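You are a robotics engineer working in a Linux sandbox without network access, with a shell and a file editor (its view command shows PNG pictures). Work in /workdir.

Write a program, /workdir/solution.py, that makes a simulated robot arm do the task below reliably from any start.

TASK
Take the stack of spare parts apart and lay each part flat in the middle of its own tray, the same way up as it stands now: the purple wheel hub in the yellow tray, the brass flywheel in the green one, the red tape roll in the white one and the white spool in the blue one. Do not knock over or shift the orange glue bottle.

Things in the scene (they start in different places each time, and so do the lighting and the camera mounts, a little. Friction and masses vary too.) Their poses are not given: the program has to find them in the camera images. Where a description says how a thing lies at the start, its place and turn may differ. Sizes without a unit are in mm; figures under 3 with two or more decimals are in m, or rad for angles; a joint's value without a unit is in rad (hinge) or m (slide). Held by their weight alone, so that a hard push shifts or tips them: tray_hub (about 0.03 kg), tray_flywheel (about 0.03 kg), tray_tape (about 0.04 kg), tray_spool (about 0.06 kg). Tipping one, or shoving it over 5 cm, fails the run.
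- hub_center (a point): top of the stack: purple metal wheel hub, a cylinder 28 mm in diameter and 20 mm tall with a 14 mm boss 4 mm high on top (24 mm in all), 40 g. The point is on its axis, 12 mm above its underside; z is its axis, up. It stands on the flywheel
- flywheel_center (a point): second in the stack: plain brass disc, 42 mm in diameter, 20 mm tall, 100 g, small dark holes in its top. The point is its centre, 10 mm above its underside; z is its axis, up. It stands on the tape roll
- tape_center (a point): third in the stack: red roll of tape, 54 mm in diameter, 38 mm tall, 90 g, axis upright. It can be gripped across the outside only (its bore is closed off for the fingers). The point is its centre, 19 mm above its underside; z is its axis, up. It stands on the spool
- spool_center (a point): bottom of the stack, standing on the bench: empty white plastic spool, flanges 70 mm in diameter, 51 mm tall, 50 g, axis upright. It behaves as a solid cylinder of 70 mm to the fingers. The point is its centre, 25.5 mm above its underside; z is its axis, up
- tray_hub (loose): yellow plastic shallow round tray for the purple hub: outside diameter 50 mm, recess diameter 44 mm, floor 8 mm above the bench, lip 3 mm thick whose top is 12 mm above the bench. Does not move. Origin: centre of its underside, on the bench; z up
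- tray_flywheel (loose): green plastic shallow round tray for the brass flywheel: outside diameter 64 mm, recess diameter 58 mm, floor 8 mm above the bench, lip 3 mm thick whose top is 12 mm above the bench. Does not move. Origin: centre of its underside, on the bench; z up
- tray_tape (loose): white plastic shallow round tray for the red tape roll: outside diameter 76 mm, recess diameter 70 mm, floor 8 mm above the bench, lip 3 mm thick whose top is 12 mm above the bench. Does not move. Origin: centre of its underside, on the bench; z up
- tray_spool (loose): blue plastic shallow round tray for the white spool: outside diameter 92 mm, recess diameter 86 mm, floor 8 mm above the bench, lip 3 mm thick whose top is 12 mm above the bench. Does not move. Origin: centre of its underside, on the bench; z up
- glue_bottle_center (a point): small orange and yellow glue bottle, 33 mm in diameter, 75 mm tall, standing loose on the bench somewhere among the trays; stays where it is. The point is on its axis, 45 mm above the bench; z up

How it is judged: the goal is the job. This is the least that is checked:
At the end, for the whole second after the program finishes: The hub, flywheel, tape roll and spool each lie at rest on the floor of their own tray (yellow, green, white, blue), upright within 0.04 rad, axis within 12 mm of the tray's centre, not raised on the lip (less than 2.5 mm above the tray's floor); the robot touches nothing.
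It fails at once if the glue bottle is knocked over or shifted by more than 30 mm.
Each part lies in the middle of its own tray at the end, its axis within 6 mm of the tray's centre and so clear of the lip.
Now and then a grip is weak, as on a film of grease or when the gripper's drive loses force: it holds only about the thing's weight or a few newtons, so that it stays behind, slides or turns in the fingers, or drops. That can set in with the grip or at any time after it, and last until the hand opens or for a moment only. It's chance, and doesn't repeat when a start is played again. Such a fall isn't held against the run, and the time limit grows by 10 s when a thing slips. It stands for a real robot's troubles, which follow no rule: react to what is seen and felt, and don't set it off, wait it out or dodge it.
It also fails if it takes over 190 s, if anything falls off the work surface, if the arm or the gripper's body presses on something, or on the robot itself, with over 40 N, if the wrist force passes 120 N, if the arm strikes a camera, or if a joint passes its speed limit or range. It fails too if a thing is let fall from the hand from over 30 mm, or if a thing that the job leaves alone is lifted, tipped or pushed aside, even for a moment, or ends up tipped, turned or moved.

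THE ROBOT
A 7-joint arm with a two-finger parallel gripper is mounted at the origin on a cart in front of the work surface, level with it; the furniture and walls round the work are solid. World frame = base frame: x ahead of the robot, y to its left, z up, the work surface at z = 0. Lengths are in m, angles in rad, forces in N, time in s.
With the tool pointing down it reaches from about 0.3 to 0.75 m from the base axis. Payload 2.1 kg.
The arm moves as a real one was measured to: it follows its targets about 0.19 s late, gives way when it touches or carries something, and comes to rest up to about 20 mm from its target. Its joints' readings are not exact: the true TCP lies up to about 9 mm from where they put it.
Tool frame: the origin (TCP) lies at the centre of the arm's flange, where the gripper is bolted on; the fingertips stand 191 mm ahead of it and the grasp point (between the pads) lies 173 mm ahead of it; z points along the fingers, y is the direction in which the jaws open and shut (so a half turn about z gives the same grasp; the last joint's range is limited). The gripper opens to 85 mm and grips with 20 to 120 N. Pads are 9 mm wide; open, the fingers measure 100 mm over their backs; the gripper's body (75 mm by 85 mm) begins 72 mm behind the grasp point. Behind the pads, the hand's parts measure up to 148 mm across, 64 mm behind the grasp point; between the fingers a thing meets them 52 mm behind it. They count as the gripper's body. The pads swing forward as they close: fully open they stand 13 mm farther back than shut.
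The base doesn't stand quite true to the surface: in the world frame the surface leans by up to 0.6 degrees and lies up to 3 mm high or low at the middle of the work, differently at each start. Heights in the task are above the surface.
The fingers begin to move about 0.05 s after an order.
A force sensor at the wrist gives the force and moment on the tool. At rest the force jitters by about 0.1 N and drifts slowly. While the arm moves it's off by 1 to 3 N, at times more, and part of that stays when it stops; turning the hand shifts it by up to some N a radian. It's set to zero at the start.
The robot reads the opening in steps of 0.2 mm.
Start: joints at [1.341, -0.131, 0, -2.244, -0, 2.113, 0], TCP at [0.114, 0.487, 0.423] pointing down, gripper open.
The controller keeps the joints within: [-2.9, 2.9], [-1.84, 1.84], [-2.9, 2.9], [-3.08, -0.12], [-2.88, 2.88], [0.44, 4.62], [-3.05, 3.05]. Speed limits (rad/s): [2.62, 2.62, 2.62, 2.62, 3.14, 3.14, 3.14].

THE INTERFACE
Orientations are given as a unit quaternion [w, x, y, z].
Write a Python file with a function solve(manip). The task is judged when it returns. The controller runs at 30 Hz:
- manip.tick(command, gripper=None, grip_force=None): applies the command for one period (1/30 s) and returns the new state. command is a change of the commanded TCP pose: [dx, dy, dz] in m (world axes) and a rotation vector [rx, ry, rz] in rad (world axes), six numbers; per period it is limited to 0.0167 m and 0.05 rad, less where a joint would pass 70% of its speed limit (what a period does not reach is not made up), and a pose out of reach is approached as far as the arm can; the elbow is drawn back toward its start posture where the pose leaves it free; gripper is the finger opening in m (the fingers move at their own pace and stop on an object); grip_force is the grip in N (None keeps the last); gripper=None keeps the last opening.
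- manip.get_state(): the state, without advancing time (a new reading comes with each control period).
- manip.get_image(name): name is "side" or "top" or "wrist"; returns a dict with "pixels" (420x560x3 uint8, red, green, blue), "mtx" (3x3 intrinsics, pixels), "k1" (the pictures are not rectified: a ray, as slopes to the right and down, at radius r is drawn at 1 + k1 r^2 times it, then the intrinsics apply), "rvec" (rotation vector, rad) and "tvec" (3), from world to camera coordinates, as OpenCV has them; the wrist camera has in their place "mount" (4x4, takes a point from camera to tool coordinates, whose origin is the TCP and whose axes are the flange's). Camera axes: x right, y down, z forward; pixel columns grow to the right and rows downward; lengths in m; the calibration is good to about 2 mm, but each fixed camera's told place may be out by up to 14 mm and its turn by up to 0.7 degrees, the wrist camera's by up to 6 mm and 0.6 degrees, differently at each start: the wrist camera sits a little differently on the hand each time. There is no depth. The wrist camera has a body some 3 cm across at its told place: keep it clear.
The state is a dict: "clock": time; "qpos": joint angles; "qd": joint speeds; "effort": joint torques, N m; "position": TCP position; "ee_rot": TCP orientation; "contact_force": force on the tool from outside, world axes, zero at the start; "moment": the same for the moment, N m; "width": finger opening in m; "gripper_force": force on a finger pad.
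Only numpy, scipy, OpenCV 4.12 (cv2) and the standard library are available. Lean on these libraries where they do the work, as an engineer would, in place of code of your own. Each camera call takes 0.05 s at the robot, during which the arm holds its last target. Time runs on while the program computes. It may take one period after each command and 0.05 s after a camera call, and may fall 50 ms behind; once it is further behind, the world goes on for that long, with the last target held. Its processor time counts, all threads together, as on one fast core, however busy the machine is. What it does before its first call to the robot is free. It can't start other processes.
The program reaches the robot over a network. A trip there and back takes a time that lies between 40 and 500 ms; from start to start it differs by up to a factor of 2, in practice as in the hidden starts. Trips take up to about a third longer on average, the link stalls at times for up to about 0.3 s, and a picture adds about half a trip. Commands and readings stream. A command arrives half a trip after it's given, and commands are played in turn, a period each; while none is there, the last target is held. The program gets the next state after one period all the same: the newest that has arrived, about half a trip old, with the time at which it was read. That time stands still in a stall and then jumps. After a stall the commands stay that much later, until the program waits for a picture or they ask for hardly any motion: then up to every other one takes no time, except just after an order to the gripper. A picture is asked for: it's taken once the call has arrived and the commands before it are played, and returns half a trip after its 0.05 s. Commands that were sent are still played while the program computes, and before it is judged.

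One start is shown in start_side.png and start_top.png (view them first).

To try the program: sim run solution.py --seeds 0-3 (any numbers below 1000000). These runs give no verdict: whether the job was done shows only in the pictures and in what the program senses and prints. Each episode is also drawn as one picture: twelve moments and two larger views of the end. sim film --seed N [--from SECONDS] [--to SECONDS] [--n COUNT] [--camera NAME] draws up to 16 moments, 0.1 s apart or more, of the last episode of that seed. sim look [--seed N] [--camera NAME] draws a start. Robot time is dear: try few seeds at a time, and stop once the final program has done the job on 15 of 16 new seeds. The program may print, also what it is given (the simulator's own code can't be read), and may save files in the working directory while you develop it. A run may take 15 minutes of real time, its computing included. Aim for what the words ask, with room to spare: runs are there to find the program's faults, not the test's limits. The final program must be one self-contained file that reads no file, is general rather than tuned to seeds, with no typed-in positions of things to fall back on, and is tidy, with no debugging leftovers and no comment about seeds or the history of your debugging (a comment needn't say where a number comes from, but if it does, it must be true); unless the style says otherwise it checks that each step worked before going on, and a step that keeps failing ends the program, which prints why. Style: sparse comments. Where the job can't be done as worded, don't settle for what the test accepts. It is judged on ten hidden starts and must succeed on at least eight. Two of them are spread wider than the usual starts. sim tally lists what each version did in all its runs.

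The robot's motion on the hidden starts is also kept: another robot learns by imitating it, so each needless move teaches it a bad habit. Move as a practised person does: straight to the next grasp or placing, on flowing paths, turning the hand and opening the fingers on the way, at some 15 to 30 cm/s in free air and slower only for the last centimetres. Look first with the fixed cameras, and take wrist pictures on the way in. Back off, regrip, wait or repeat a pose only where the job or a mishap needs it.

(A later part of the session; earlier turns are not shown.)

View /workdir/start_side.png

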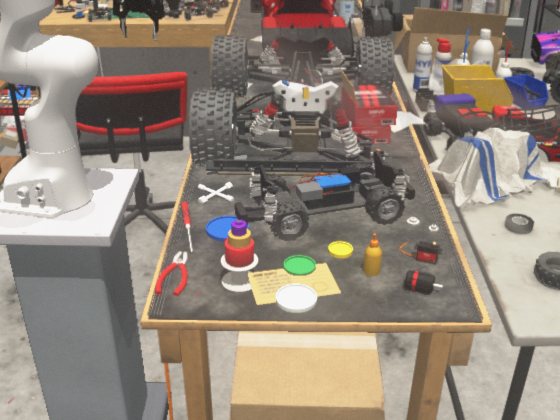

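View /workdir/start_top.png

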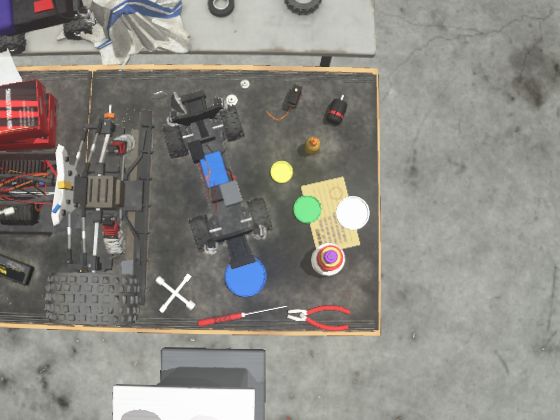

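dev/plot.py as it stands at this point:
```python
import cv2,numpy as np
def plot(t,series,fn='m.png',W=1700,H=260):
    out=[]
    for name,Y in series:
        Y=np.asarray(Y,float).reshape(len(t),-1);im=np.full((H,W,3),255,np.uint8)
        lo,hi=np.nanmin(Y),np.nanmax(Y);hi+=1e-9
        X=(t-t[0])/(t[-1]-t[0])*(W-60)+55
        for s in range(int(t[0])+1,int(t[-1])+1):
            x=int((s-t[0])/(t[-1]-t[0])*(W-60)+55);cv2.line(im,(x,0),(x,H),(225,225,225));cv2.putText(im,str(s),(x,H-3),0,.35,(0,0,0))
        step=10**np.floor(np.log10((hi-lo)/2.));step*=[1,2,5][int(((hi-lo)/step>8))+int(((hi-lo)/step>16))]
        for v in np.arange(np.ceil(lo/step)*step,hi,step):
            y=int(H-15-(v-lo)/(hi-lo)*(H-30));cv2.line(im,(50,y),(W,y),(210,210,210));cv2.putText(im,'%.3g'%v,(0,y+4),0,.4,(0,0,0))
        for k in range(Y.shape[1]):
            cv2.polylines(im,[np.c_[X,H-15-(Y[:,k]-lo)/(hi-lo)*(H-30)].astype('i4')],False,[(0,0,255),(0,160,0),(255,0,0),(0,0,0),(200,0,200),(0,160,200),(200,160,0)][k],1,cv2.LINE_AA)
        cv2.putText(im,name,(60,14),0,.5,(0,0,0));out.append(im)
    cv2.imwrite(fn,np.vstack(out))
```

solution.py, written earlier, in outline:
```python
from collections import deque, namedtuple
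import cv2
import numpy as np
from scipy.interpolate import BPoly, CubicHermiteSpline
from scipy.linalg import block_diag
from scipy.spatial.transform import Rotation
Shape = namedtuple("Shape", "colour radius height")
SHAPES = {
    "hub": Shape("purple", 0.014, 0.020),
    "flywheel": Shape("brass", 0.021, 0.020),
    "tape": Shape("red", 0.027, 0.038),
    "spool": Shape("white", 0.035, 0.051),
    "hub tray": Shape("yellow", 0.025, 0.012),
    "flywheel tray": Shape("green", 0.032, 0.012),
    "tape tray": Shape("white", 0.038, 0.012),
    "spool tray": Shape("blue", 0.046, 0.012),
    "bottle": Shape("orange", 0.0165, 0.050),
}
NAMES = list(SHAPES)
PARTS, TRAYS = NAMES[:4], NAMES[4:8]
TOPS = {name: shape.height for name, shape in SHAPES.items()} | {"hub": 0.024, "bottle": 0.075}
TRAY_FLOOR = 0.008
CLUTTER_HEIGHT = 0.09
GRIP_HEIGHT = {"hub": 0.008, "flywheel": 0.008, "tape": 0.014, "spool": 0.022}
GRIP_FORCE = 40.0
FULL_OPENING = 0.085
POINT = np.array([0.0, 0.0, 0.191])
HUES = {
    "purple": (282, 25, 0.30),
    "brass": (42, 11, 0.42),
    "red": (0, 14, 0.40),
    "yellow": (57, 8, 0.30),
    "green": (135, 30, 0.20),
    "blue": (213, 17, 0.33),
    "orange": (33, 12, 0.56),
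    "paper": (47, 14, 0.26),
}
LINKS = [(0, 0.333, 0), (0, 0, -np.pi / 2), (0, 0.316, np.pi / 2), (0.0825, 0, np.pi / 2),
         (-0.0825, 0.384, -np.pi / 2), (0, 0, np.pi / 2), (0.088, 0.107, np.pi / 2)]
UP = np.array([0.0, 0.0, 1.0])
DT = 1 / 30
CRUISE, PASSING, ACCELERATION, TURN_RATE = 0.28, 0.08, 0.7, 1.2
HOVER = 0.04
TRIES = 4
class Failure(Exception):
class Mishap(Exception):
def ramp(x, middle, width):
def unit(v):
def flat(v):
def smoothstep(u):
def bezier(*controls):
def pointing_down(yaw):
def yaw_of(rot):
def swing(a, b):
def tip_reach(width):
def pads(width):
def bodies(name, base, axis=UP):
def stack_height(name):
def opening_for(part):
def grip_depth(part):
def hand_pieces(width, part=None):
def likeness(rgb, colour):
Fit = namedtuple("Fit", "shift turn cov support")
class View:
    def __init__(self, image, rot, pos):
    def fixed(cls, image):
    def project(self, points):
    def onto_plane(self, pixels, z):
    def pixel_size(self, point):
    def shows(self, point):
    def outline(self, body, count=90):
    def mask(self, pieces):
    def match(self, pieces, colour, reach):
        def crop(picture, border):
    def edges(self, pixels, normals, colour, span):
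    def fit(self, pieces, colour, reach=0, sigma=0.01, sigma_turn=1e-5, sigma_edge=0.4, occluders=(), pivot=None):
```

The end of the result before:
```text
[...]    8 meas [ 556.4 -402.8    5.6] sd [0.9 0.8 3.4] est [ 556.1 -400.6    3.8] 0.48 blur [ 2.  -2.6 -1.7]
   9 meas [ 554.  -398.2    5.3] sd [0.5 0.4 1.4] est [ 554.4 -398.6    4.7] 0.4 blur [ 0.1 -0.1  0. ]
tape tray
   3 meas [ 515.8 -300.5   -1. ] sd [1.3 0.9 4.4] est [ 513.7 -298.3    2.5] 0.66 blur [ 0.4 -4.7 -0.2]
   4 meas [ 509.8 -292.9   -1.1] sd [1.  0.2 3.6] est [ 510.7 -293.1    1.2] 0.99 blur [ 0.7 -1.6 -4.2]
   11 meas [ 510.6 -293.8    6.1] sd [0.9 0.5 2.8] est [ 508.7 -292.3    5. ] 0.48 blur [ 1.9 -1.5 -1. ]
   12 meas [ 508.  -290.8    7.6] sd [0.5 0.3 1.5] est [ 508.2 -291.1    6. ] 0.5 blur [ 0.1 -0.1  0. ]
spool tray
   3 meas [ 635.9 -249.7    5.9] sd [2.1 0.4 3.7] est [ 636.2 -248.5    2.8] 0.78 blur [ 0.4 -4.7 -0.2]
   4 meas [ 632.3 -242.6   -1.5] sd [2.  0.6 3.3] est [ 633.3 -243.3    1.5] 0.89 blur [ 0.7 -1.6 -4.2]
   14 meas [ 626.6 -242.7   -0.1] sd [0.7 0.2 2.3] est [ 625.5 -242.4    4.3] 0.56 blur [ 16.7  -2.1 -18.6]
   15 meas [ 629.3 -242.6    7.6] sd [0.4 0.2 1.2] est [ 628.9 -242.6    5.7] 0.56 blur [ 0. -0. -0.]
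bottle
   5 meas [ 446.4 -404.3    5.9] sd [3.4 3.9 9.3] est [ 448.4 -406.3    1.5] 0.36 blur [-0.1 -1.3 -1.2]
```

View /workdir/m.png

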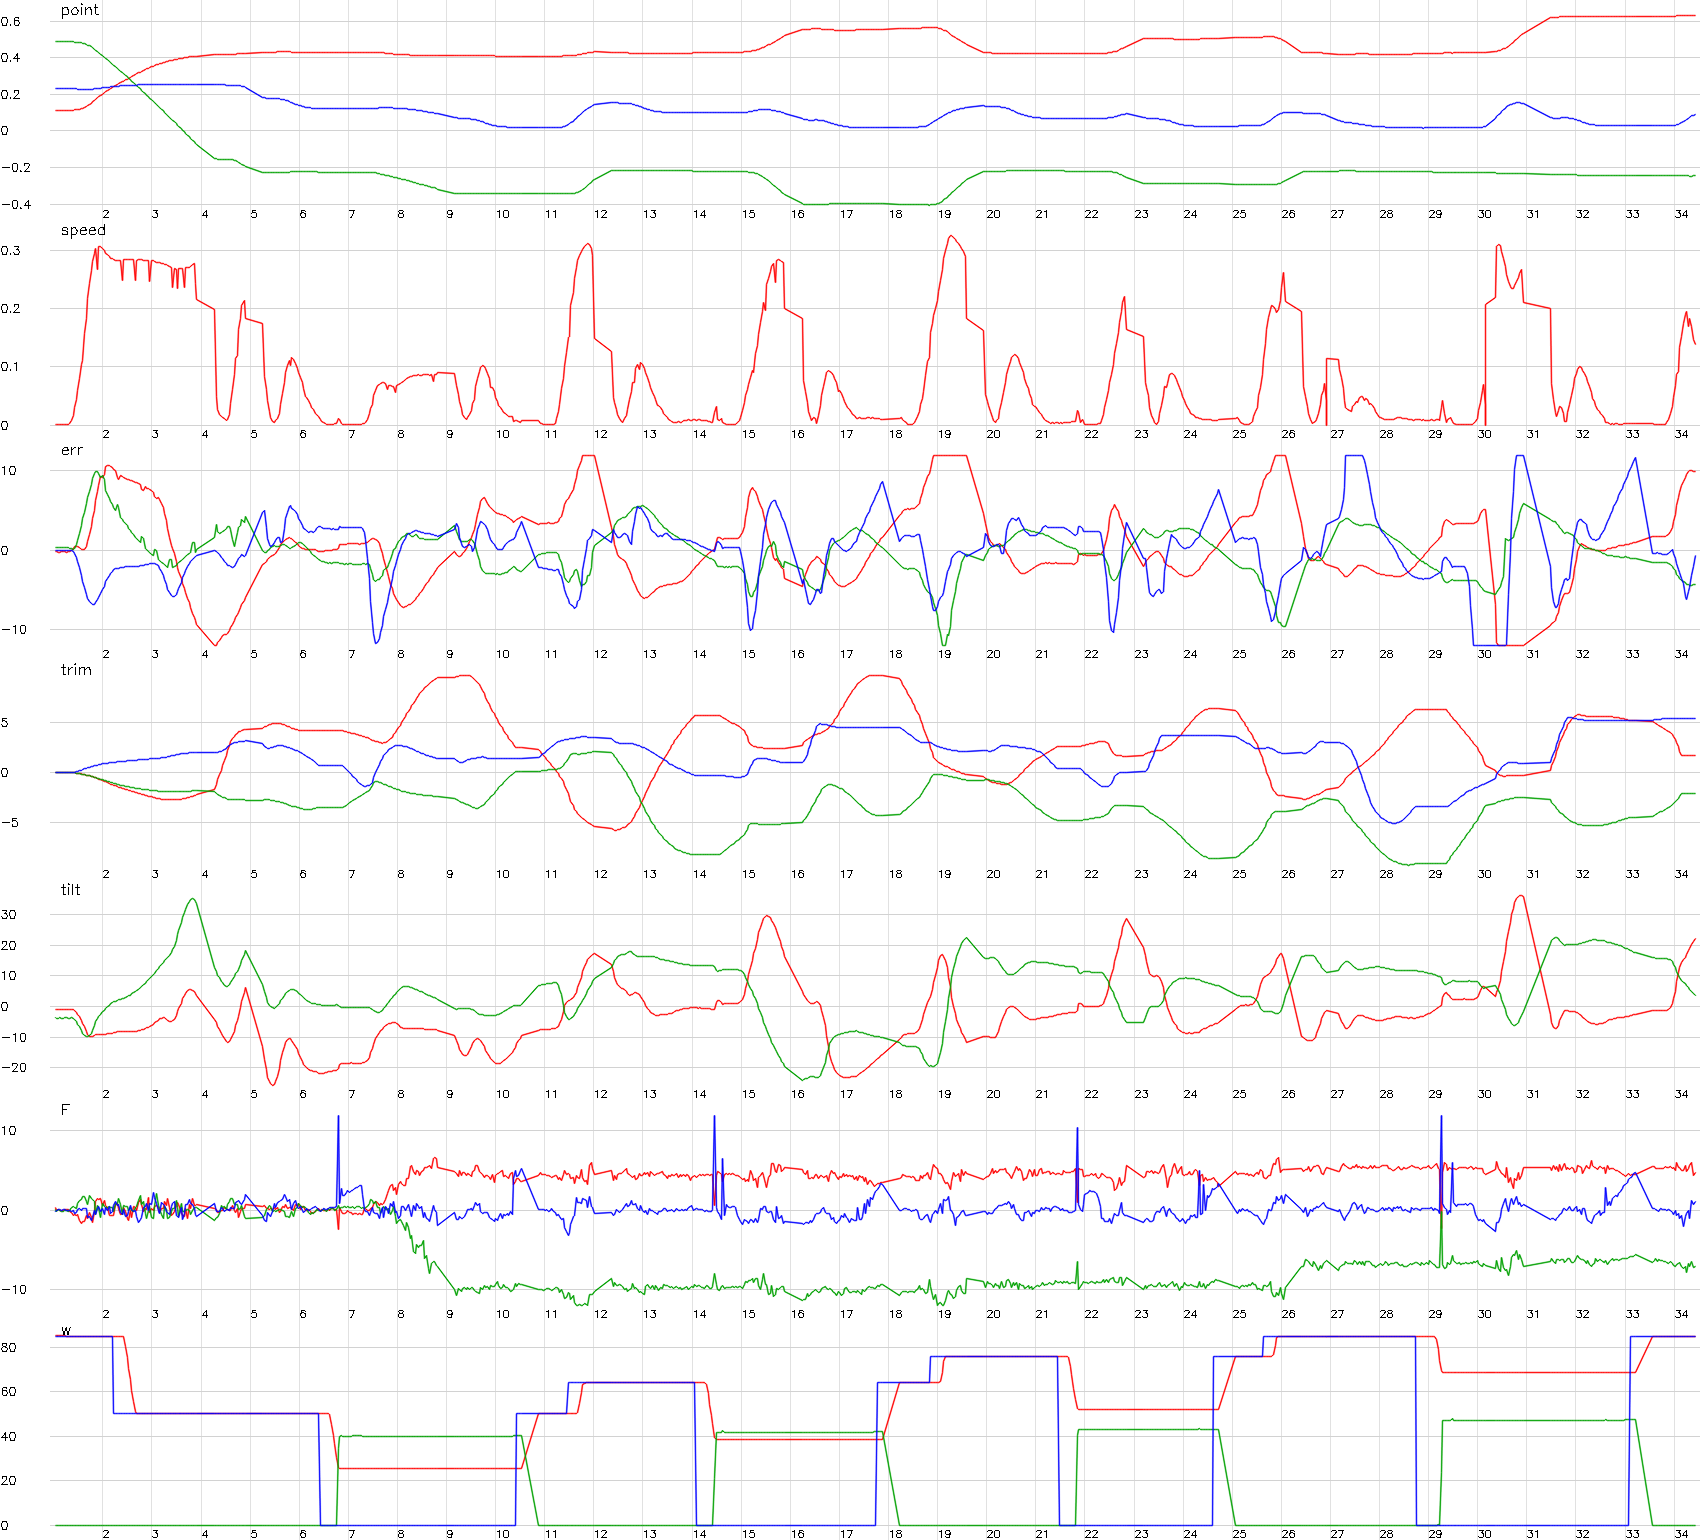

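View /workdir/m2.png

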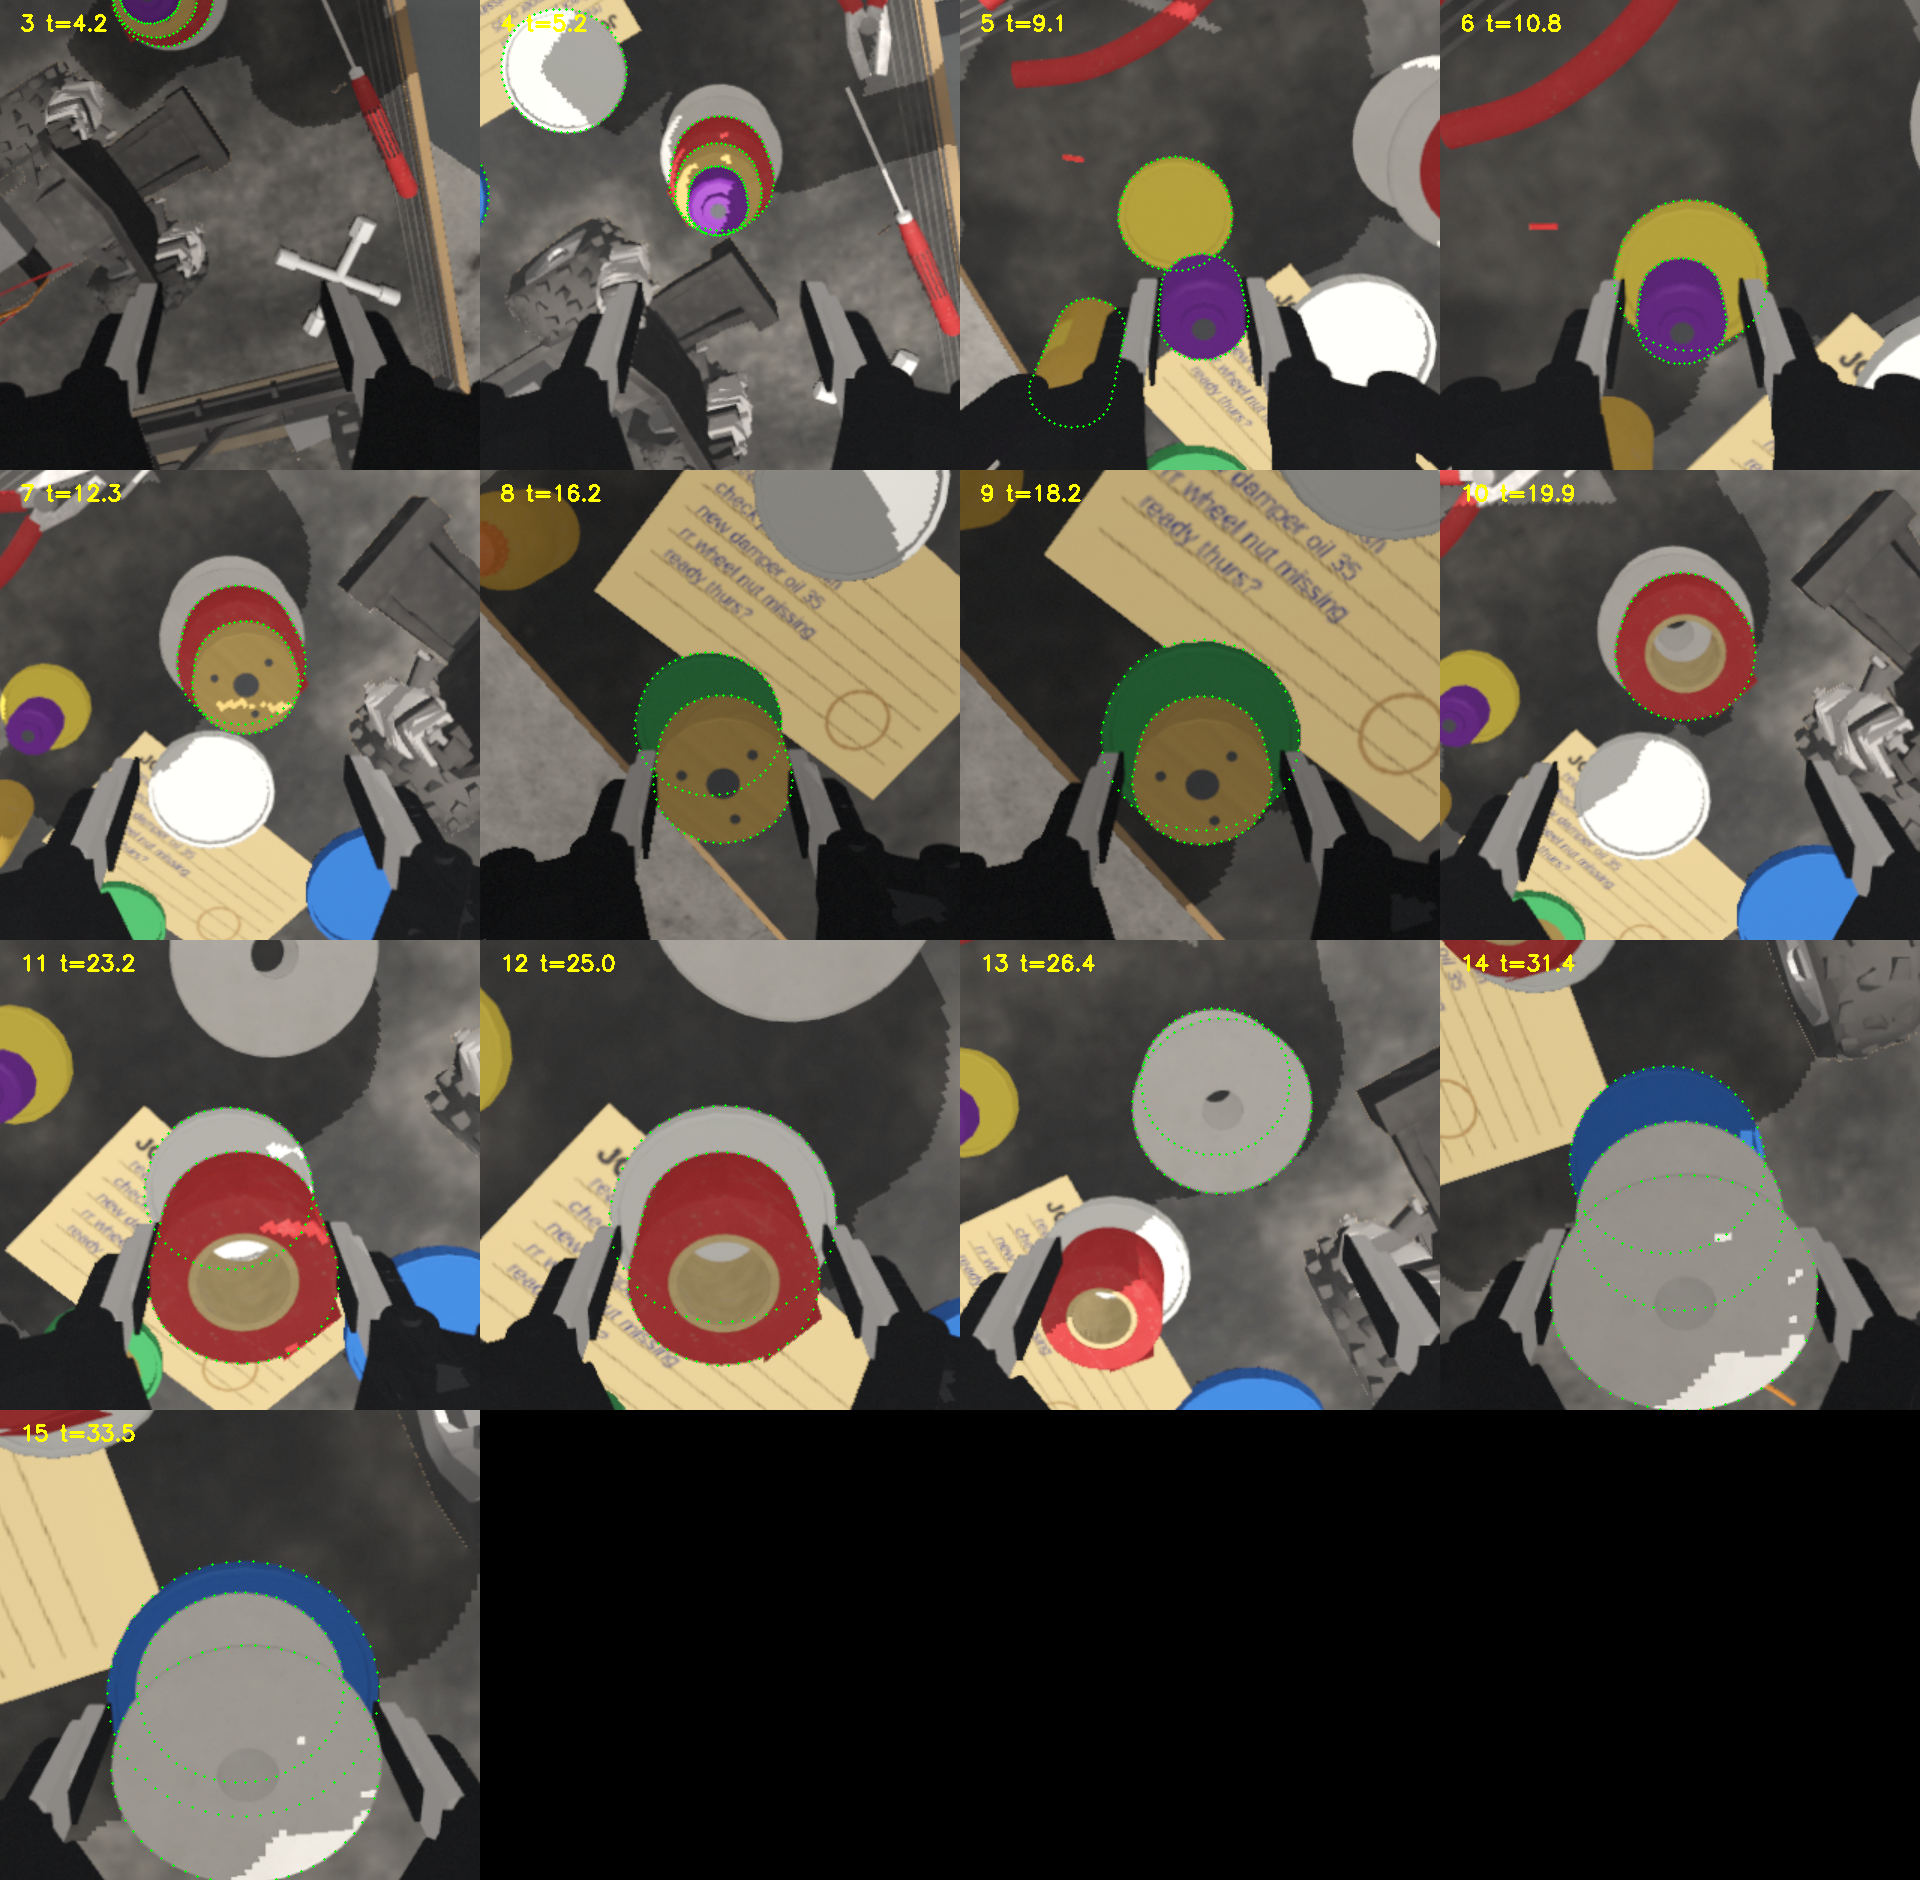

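```bash
cd /workdir; cat > dev/ident.py <<'E'
import pickle,sys,numpy as np,glob
sys.path.insert(0,'.')
from solution import LINKS,Rotation
from plot import plot
np.set_printoptions(precision=3,suppress=True,linewidth=170)
def frames(q):
    pose=np.eye(4);out=[]
    for angle,(a,d,alpha) in zip(q,LINKS):
        c,s,ca,sa=np.cos(angle),np.sin(angle),np.cos(alpha),np.sin(alpha)
        pose=pose@[[c,-s,0,a],[s*ca,c*ca,-sa,-d*sa],[s*sa,c*sa,ca,d*ca],[0,0,0,1]];out.append(pose)
    return np.array(out)
def jac(F): z=F[:,:3,2];return np.vstack([np.cross(z,F[-1,:3,3]-F[:,:3,3]).T,z.T])
def greg(F):
    Y=np.zeros((7,28));g=np.array([0,0,9.81])
    for l in range(7):
        for j in range(l+1):
            z=F[j,:3,2];a=np.cross(g,z)
            Y[j,4*l]=a@(F[l,:3,3]-F[j,:3,3]);Y[j,4*l+1:4*l+4]=a@F[l,:3,:3]
    return Y
def load(fn):
    L=pickle.load(open(fn,'rb'))
    if isinstance(L,tuple):
        log=L[2];S=[l[2] for l in log];C=np.array([l[0] for l in log]);Q=np.array([l[1] for l in log]);w=.217
    else:
        T=L['ticks'];S=[k[5] for k in T];C=np.array([k[3] for k in T]);Q=np.array([k[2] for k in T]);w=np.median([p[3]['clock']-p[2]['clock'] for p in L['pics']])
    d={k:np.array([s[k] for s in S]) for k in S[0]};d.update(C=C,Q=Q,trip=(w-.05)/1.5);d['F']=np.array([frames(q) for q in d['qpos']]);d['J']=np.array([jac(F) for F in d['F']]);return d
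if __name__=='__main__':
  for fn in ['data/p1.pkl','data/r_2149063.pkl']:
    d=load(fn);t=d['clock'];qd=d['qd'];qdd=np.gradient(qd,axis=0)/np.maximum(np.gradient(t),1/30)[:,None]
    Y=np.array([np.c_[greg(F),np.diag(np.tanh(v/.01)),np.diag(v),np.diag(a),np.eye(7)] for F,v,a in zip(d['F'],qd,qdd)])
    m=(np.abs(qd)>.015)&(np.abs(d['contact_force'][:,2:])<2)
    x=np.linalg.lstsq(Y[m],d['effort'][m],rcond=1e-4)[0];print(x[28:].reshape(4,7),(Y[m]@x-d['effort'][m]).std())
    res=d['effort']-Y[:,:,:28]@x[:28]-x[-7:]
  plot(t,[(f'j{i}',np.c_[res[:,i].clip(-3,3),(qd[:,i]*10).clip(-1,1)]) for i in range(7)],H=220)
E
python3 dev/ident.py
```

View /workdir/m.png

```text
[[ 0.908  1.119  0.705  1.108  0.9    0.53   0.526]
 [-1.529 -0.125 -0.163 -0.189 -0.302  0.314  0.076]
 [ 1.076  1.535  1.188  0.328  0.136  0.034  0.044]
 [-0.893 -2.808  0.376 -1.289  1.088 -1.488 -0.007]] 0.33601522877630047
[[ 0.983  1.51   0.851  1.171  0.711  0.604  0.555]
 [-0.973 -1.515 -0.91   0.036  0.711 -0.052 -0.061]
 [ 1.043  1.366  1.253  0.398  0.088 -0.013  0.03 ]
 [-0.664 -2.321  0.443  0.021 -0.462 -2.044 -0.013]] 0.47571789984060686
```

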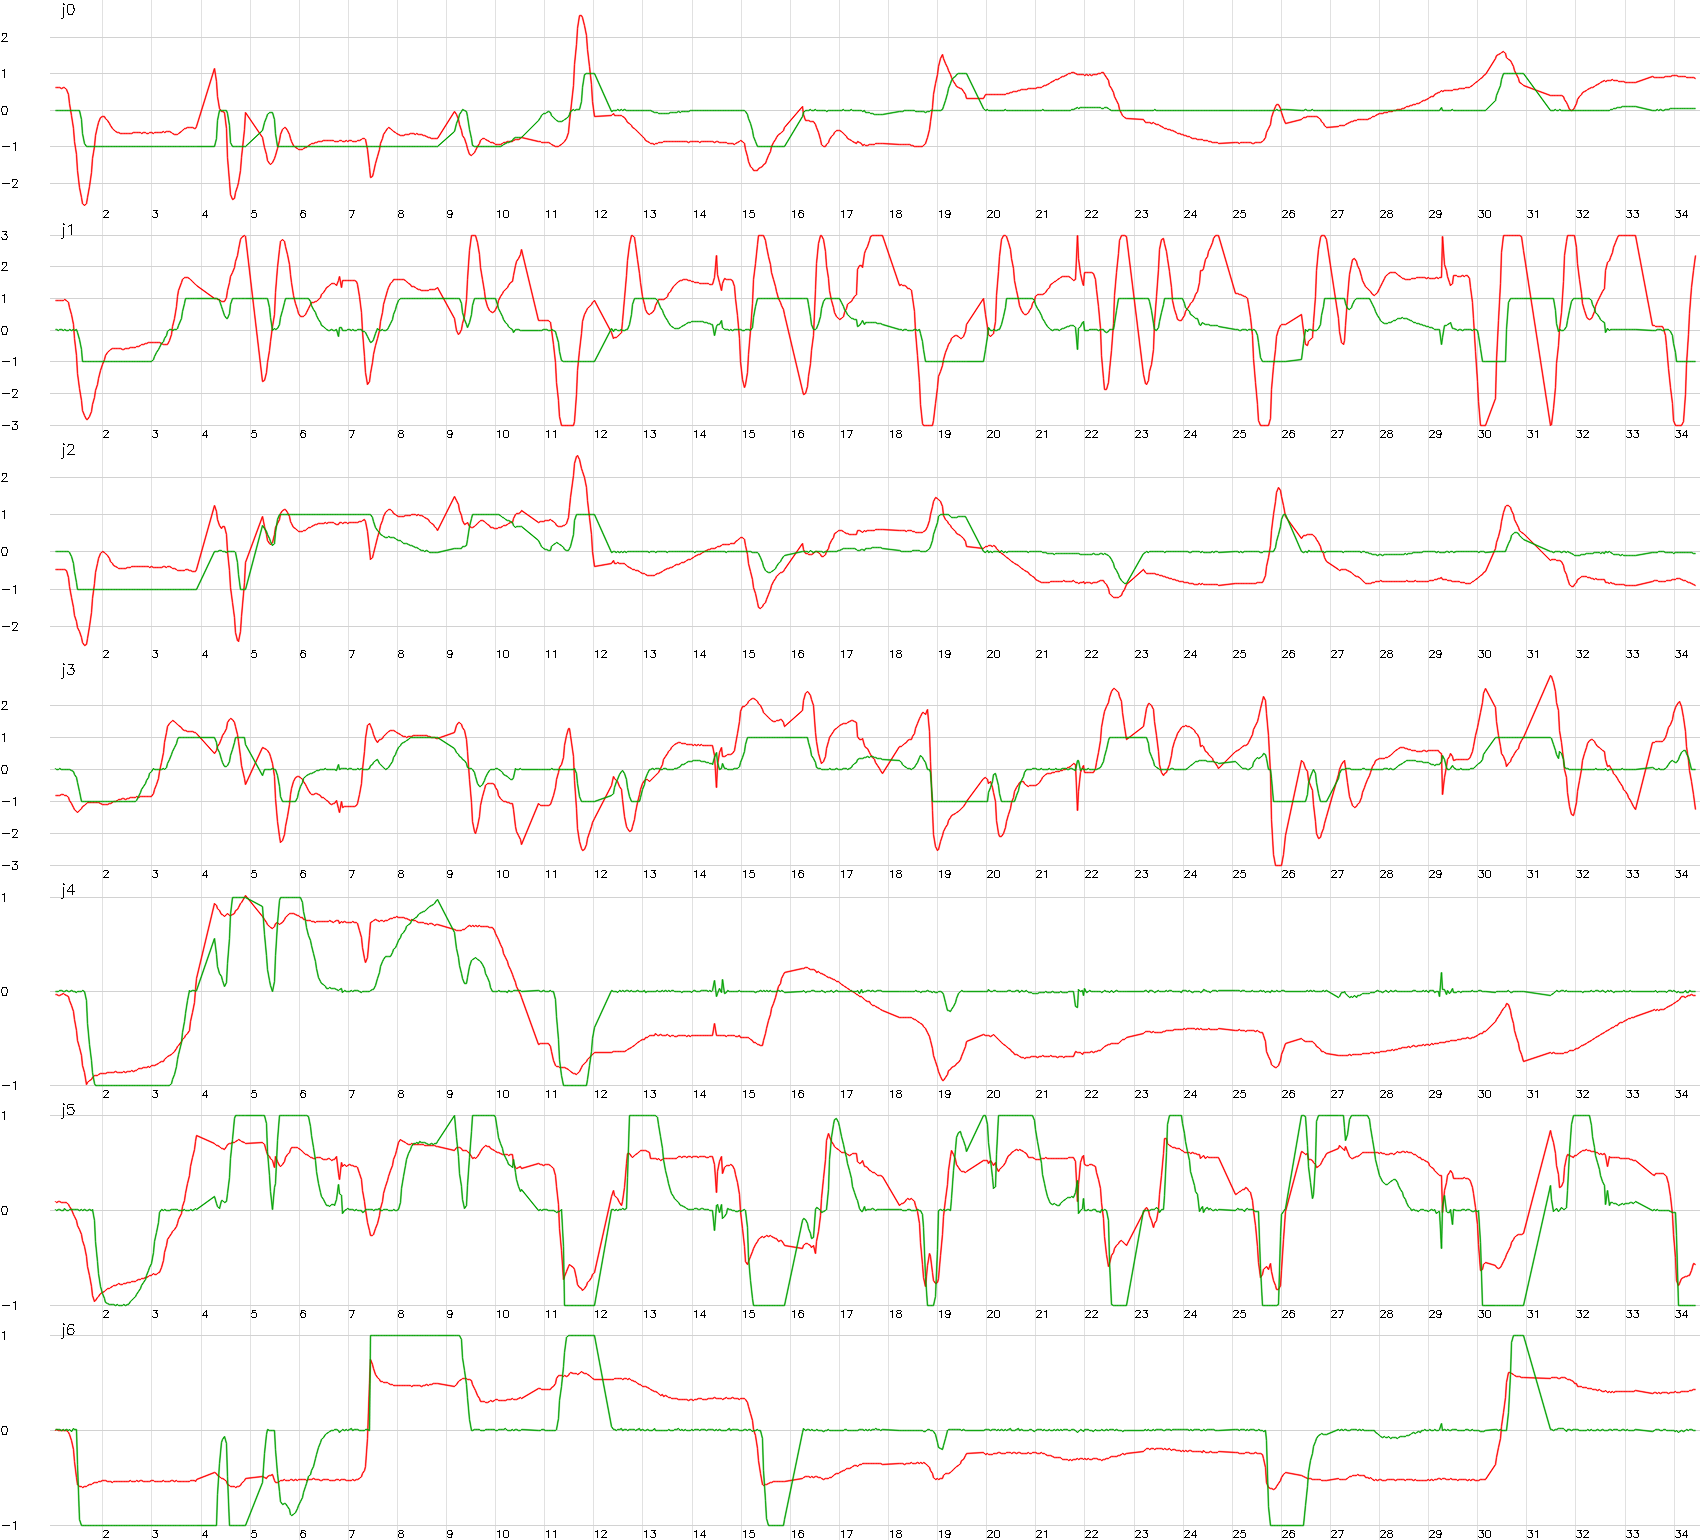

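```bash
cd /workdir; cat > dev/fitarm.py <<'E'
from ident import *
Q0=np.array([1.341,-0.131,0,-2.244,0,2.113,0])
MASS=[4.97,0.647,3.23,3.59,1.23,1.67,0.74+1.1]
COM=np.array([[0.004,0.002,-0.048],[-0.003,-0.029,0.003],[0.028,0.039,-0.067],[-0.053,0.104,0.027],[-0.012,0.041,-0.038],[0.06,-0.014,-0.01],[0.0,0,0.03]])
INE=[.02,.02,.025,.025,.02,.004,.006]
def mass(F):
    M=np.zeros((7,7))
    for l in range(7):
        c=F[l,:3,3]+F[l,:3,:3]@COM[l];z=F[:,:3,2].copy();z[l+1:]=0;Jv=np.cross(z,c-F[:,:3,3]);M+=MASS[l]*Jv@Jv.T+INE[l]*z@z.T
    return M
def ikstep(q,p,R,k):
    for it in range(2):
        F=frames(q);J=jac(F);Ji=np.linalg.pinv(J);e=np.r_[p-F[-1,:3,3],Rotation.from_matrix(R@F[-1,:3,:3].T).as_rotvec()]
        q=q+Ji@e+(k*(np.eye(7)-Ji@J)@(Q0-q) if it==0 else 0)
    return q
def qcmd(d,k):
    q=d['qpos'][0].copy();out=[]
    for p,R in zip(d['C'],Rotation.from_quat(d['Q']).as_matrix()): q=ikstep(q,p,R,k);out.append(q)
    return np.array(out)
def advance(q,v,qd,J,M,th,bias,ext,h):
    Kq,Kx,Dq,Dx,f,arm=th[:,:7],th[:,7:9].repeat(3,1),th[:,9:16],th[:,16:18].repeat(3,1),th[:,18:25],th[:,25:32]
    I=np.eye(7);K=np.einsum('ai,ba,aj->bij',J,Kx,J)+Kq[:,None]*I;D=np.einsum('ai,ba,aj->bij',J,Dx,J)+Dq[:,None]*I
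    Mm=M+arm[:,None]*I;A=Mm+h*D
    b=np.einsum('bij,bj->bi',Mm,v)+h*(np.einsum('bij,bj->bi',K,qd-q)+bias+ext);v=v.copy()
    for it in range(4):
        for i in range(7):
            r=b[:,i]-(A[:,i]*v).sum(1)+A[:,i,i]*v[:,i];v[:,i]=np.sign(r)*np.maximum(np.abs(r)-h*f[:,i],0)/A[:,i,i]
    return q+h*v,v
TH0=np.array([40,30,50,25,35,25,10,750,15,4,6,5,5,3,2,1,37,2,.95,1.3,.8,1.15,.75,.55,.5,.3,.3,.3,.3,.1,.1,.1])
def prep(fn,k=.02,tmax=99):
    d=load(fn);t=d['clock'];d['qc']=qcmd(d,k);d['M']=np.array([mass(F) for F in d['F']])
    play=t+d['trip']-1/30
    for i in range(len(t)-2,-1,-1): play[i]=min(play[i],play[i+1]-1/30)
    d['play']=play;d['n']=(t<tmax).sum();return d
def simulate(d,th,bias,delay,h=1/60):
    t=d['clock'][:d['n']];B=len(th);q=np.tile(d['qpos'][0],(B,1));v=q*0;T=np.arange(t[0],t[-1]+h,h);out=[]
    pl=np.c_[d['play']-1/30,d['play']].ravel()+np.tile([1e-6,0],len(d['play']));qc=np.stack([np.r_[d['qc'][:1],d['qc'][:-1]],d['qc']],1).reshape(-1,7);pl=np.maximum.accumulate(pl)
    QD=np.stack([np.interp(T[:,None]-delay,pl,qc[:,j]) for j in range(7)],-1)
    for a,tt in enumerate(T):
        i=min(np.searchsorted(t,tt),len(t)-1);out.append(q);fz=d['contact_force'][i,2];fz=min(fz,8)*(fz>1.8)
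        q,v=advance(q,v,QD[a],d['J'][i],d['M'][i],th,bias,d['J'][i][2]*fz,h)
    out=np.array(out);x=(t-T[0])/h;i=np.minimum(x.astype(int),len(T)-2);w=(x-i)[:,None,None]
    e=out[i]*(1-w)+out[i+1]*w-d['qpos'][:len(t),None]
    c=np.einsum('tij,tbj->tbi',d['J'][:len(t)],e);c[...,:3]+=np.cross(c[...,3:],[0,0,-.19]);return c
if __name__=='__main__':
  for k in (.01,.015,.02,.025,.03):
    d=load('data/p1.pkl');qc=qcmd(d,k);print(k,np.sqrt(((qc[:-10,2]-d['qpos'][10:,2])**2).mean()))
  D=[prep('data/p1.pkl'),prep('data/r_2149063.pkl',tmax=26)]
  x=np.zeros(32+8*len(D));sg=np.r_[np.full(32,.4),np.tile(np.r_[[.4]*7,.03],len(D))]
  def res(X):
    out=[]
    for j,d in enumerate(D):
        c=simulate(d,TH0*np.exp(X[:,:32]),X[:,32+8*j:39+8*j],X[:,39+8*j]);sp=np.linalg.norm(np.einsum('tij,tj->ti',d['J'],d['qd'])[:d['n'],:3],axis=1)
        out.append((c/np.r_[[.001]*3,[.005]*3]/(1+sp/.08)[:,None,None]).transpose(1,0,2).reshape(len(X),-1)*.2)
    return np.hstack(out+[X/sg])
  for it in range(10):
    r=res(np.vstack([x,x+np.diag(sg*.08)]));Jm=((r[1:]-r[0])/(sg*.08)[:,None]).T;w=1/(1+(r[0]/.4)**2);w[-len(x):]=1
    x=x-.7*np.linalg.solve(Jm.T@(Jm*w[:,None]),Jm.T@(w*r[0]));print(it,r[0].std()/.2)
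  th=TH0*np.exp(x[:32]);print(th[:9],th[9:18],th[18:25],th[25:],x[32:].reshape(-1,8),sep='\n');np.save('data/arm.npy',x)
  cs=[simulate(d,th[None],x[None,32+8*j:39+8*j],x[None,39+8*j])[:,0] for j,d in enumerate(D)];c=np.vstack(cs)
  plot(np.arange(len(c))/30,[('pos',(c[:,:3]*1e3).clip(-8,8)),('rot',c[:,3:]*1e3)])
E
time python3 dev/fitarm.py
```

View /workdir/m.png

```text
0.01 0.6046018461034528
0.015 0.6089754689122464
0.02 0.6124746738219544
0.025 0.6150633459108825
0.03 0.6170149652292208
0 126.00233840402122
1 125.51994739192693
2 125.32798151597102
3 125.12063996501165
4 124.95181697260658
5 124.77751401246283
6 124.6455755513468
7 124.52551058887694
8 124.4126440697575
9 124.33548384015933
[ 23.245  17.954  39.858  11.491  21.195  10.577  14.233 211.799   6.416]
[ 3.592  4.251  5.547  4.272  3.235  0.67   1.495 31.018  1.763]
[1.043 0.511 0.661 0.956 0.67  0.437 0.42 ]
[0.294 0.273 0.301 0.412 0.102 0.237 0.078]
[[ 0.71   0.23  -0.197  0.216  0.123  0.284 -0.297  0.033]
 [ 0.348  0.833 -0.388 -0.684 -0.164 -1.34   0.422  0.044]]

real	0m28.396s
user	0m32.363s
sys	0m0.335s
```

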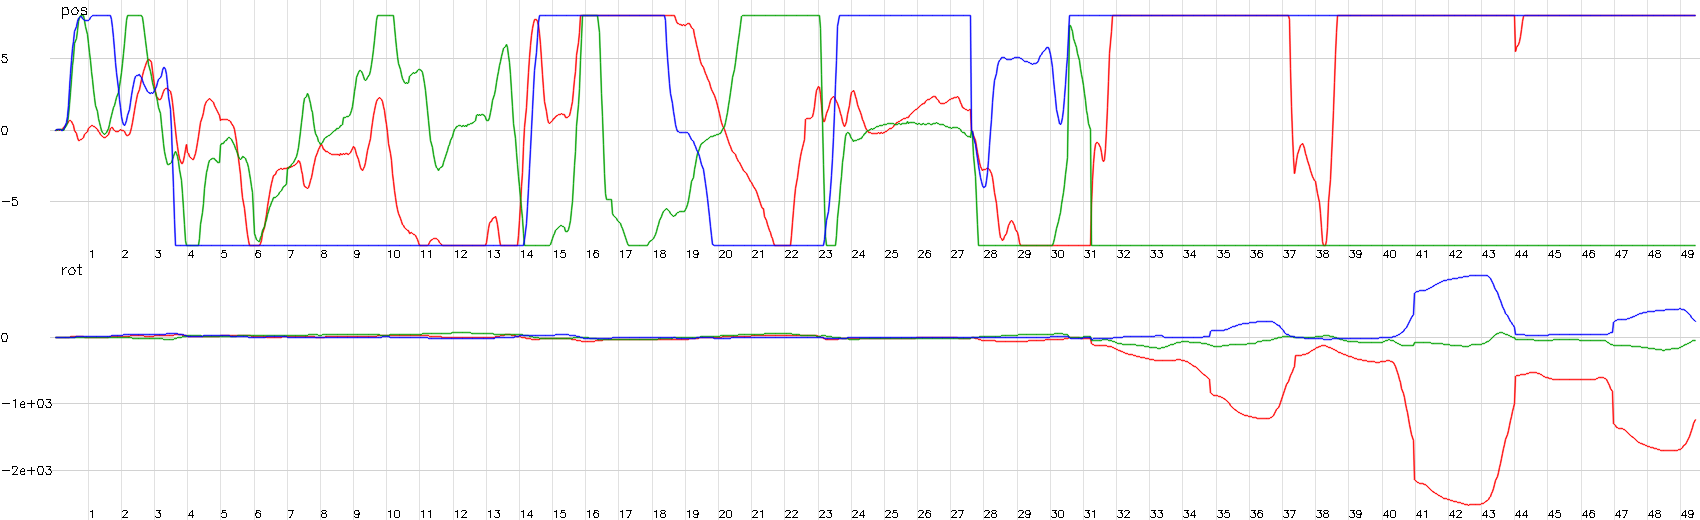

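```bash
cd /workdir; cat > dev/t_null.py <<'E'
from fitarm import *
import fitarm
for fn in ['data/p1.pkl','data/r_2149063.pkl']:
  d=load(fn);t=d['clock']
  n=np.array([np.linalg.svd(J)[2][-1] for J in d['J']]);n*=np.sign(n[:,2:3])
  y=(n*d['qd']).sum(1);X=n*(Q0-d['qpos']);print(np.linalg.lstsq(X[:,[0,2,4,6]],y)[0],np.linalg.lstsq(X[:,[2]],y)[0],np.linalg.lstsq(X[:,[2,4]],y)[0])
  if 'p1' in fn: plot(t,[('q',d['qpos'][:,[0,2,4,6]]),('nullv',y.clip(-.3,.3)),('X',X)])
E
python3 dev/t_null.py
```

View /workdir/m.png

```text
[-0.005  0.549  1.859 -0.416] [0.689] [0.578 0.918]
[0.004 0.566 0.935 0.036] [0.64] [0.553 0.836]
```

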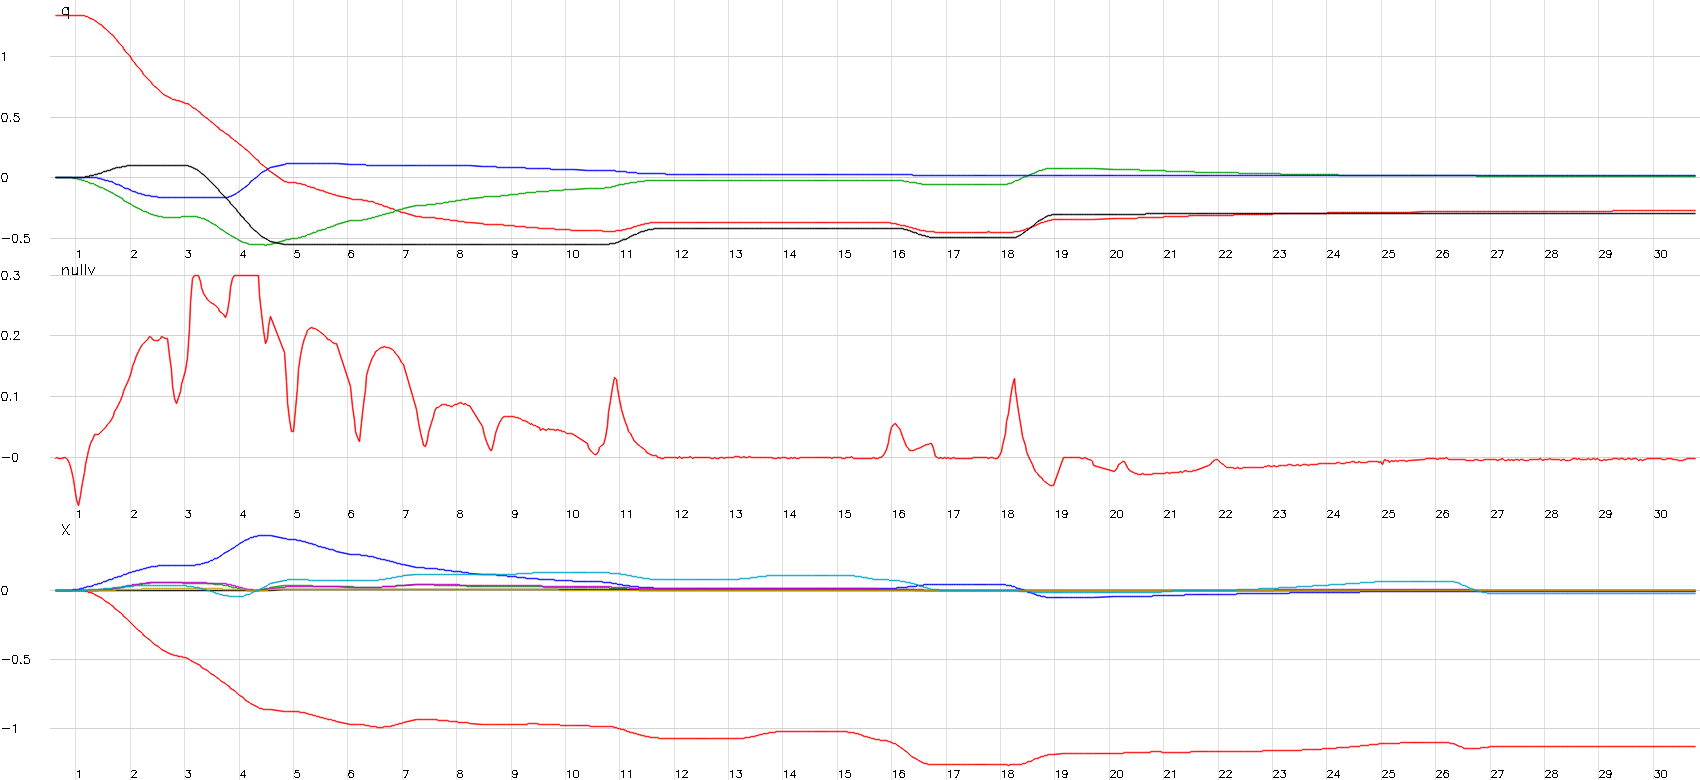

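```bash
cd /workdir; sed -i 's/@(Q0-q) if it==0/@((Q0-q)*W) if it==0/; s/^MASS=/W=np.array([0,0,1,0,0,0,0.])\nMASS=/' dev/fitarm.py; cat > dev/t_null.py <<'E'
from fitarm import *
import fitarm
D=[load(fn) for fn in ['data/p1.pkl','data/r_2149063.pkl']]
for W in ([0,0,1,0,0,0,0],[0,1,1,1,1,1,0],[0,0,1,0,1,0,0]):
  fitarm.W=np.array(W)
  for k in (.017,.02,.025,.03,.0333):
    print(W,k,[np.sqrt(((np.interp(d['clock']-.33,d['clock'],qcmd(d,k)[:,2])-d['qpos'][:,2])[:400]**2).mean()).round(4) for d in D])
E
python3 dev/t_null.py
```

```text
[0, 0, 1, 0, 0, 0, 0] 0.017 [np.float64(0.1123), np.float64(0.1955)]
[0, 0, 1, 0, 0, 0, 0] 0.02 [np.float64(0.0743), np.float64(0.1267)]
[0, 0, 1, 0, 0, 0, 0] 0.025 [np.float64(0.0308), np.float64(0.0489)]
[0, 0, 1, 0, 0, 0, 0] 0.03 [np.float64(0.0286), np.float64(0.0375)]
[0, 0, 1, 0, 0, 0, 0] 0.0333 [np.float64(0.0432), np.float64(0.0606)]
[0, 1, 1, 1, 1, 1, 0] 0.017 [np.float64(0.0458), np.float64(0.099)]
[0, 1, 1, 1, 1, 1, 0] 0.02 [np.float64(0.0233), np.float64(0.0409)]
[0, 1, 1, 1, 1, 1, 0] 0.025 [np.float64(0.0394), np.float64(0.0318)]
[0, 1, 1, 1, 1, 1, 0] 0.03 [np.float64(0.0668), np.float64(0.0819)]
[0, 1, 1, 1, 1, 1, 0] 0.0333 [np.float64(0.0822), np.float64(0.1078)]
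[0, 0, 1, 0, 1, 0, 0] 0.017 [np.float64(0.0749), np.float64(0.1291)]
[0, 0, 1, 0, 1, 0, 0] 0.02 [np.float64(0.0419), np.float64(0.0682)]
[0, 0, 1, 0, 1, 0, 0] 0.025 [np.float64(0.0223), np.float64(0.0183)]
[0, 0, 1, 0, 1, 0, 0] 0.03 [np.float64(0.0469), np.float64(0.0643)]
[0, 0, 1, 0, 1, 0, 0] 0.0333 [np.float64(0.0634), np.float64(0.0911)]
```

```bash
cd /workdir; cat > dev/t_null.py <<'E'
from fitarm import *
import fitarm
from scipy.optimize import least_squares
D=[load(fn) for fn in ['data/p1.pkl','data/r_2149063.pkl']]
for d in D:
    for k in ('C','Q','clock','qpos','qd'): d[k]=d[k][:600]
def res(x):
    fitarm.W=x;out=[]
    for d in D:
        t=d['clock'];e=np.interp(t-.3-d['trip']+.1,t,qcmd(d,.01)[:,2])-d['qpos'][:,2];out.append((e-.018*np.sign(d['qd'][:,2]))*(np.abs(d['qd'][:,2])>.01))
    return np.r_[np.concatenate(out),.003*x[[1,3,5]]]
r=least_squares(res,np.array([0,0,2.5,0,2.5,0,0]),loss='soft_l1',f_scale=.01,max_nfev=8);print(r.x,r.fun.std());plot(np.arange(1200)/30,[('e',r.fun[:1200])])
E
python3 dev/t_null.py
```

View /workdir/m.png

```text
[ 0.016 -1.451  2.479 -0.635  3.792  3.236 -0.11 ] 0.012243098766418959
```

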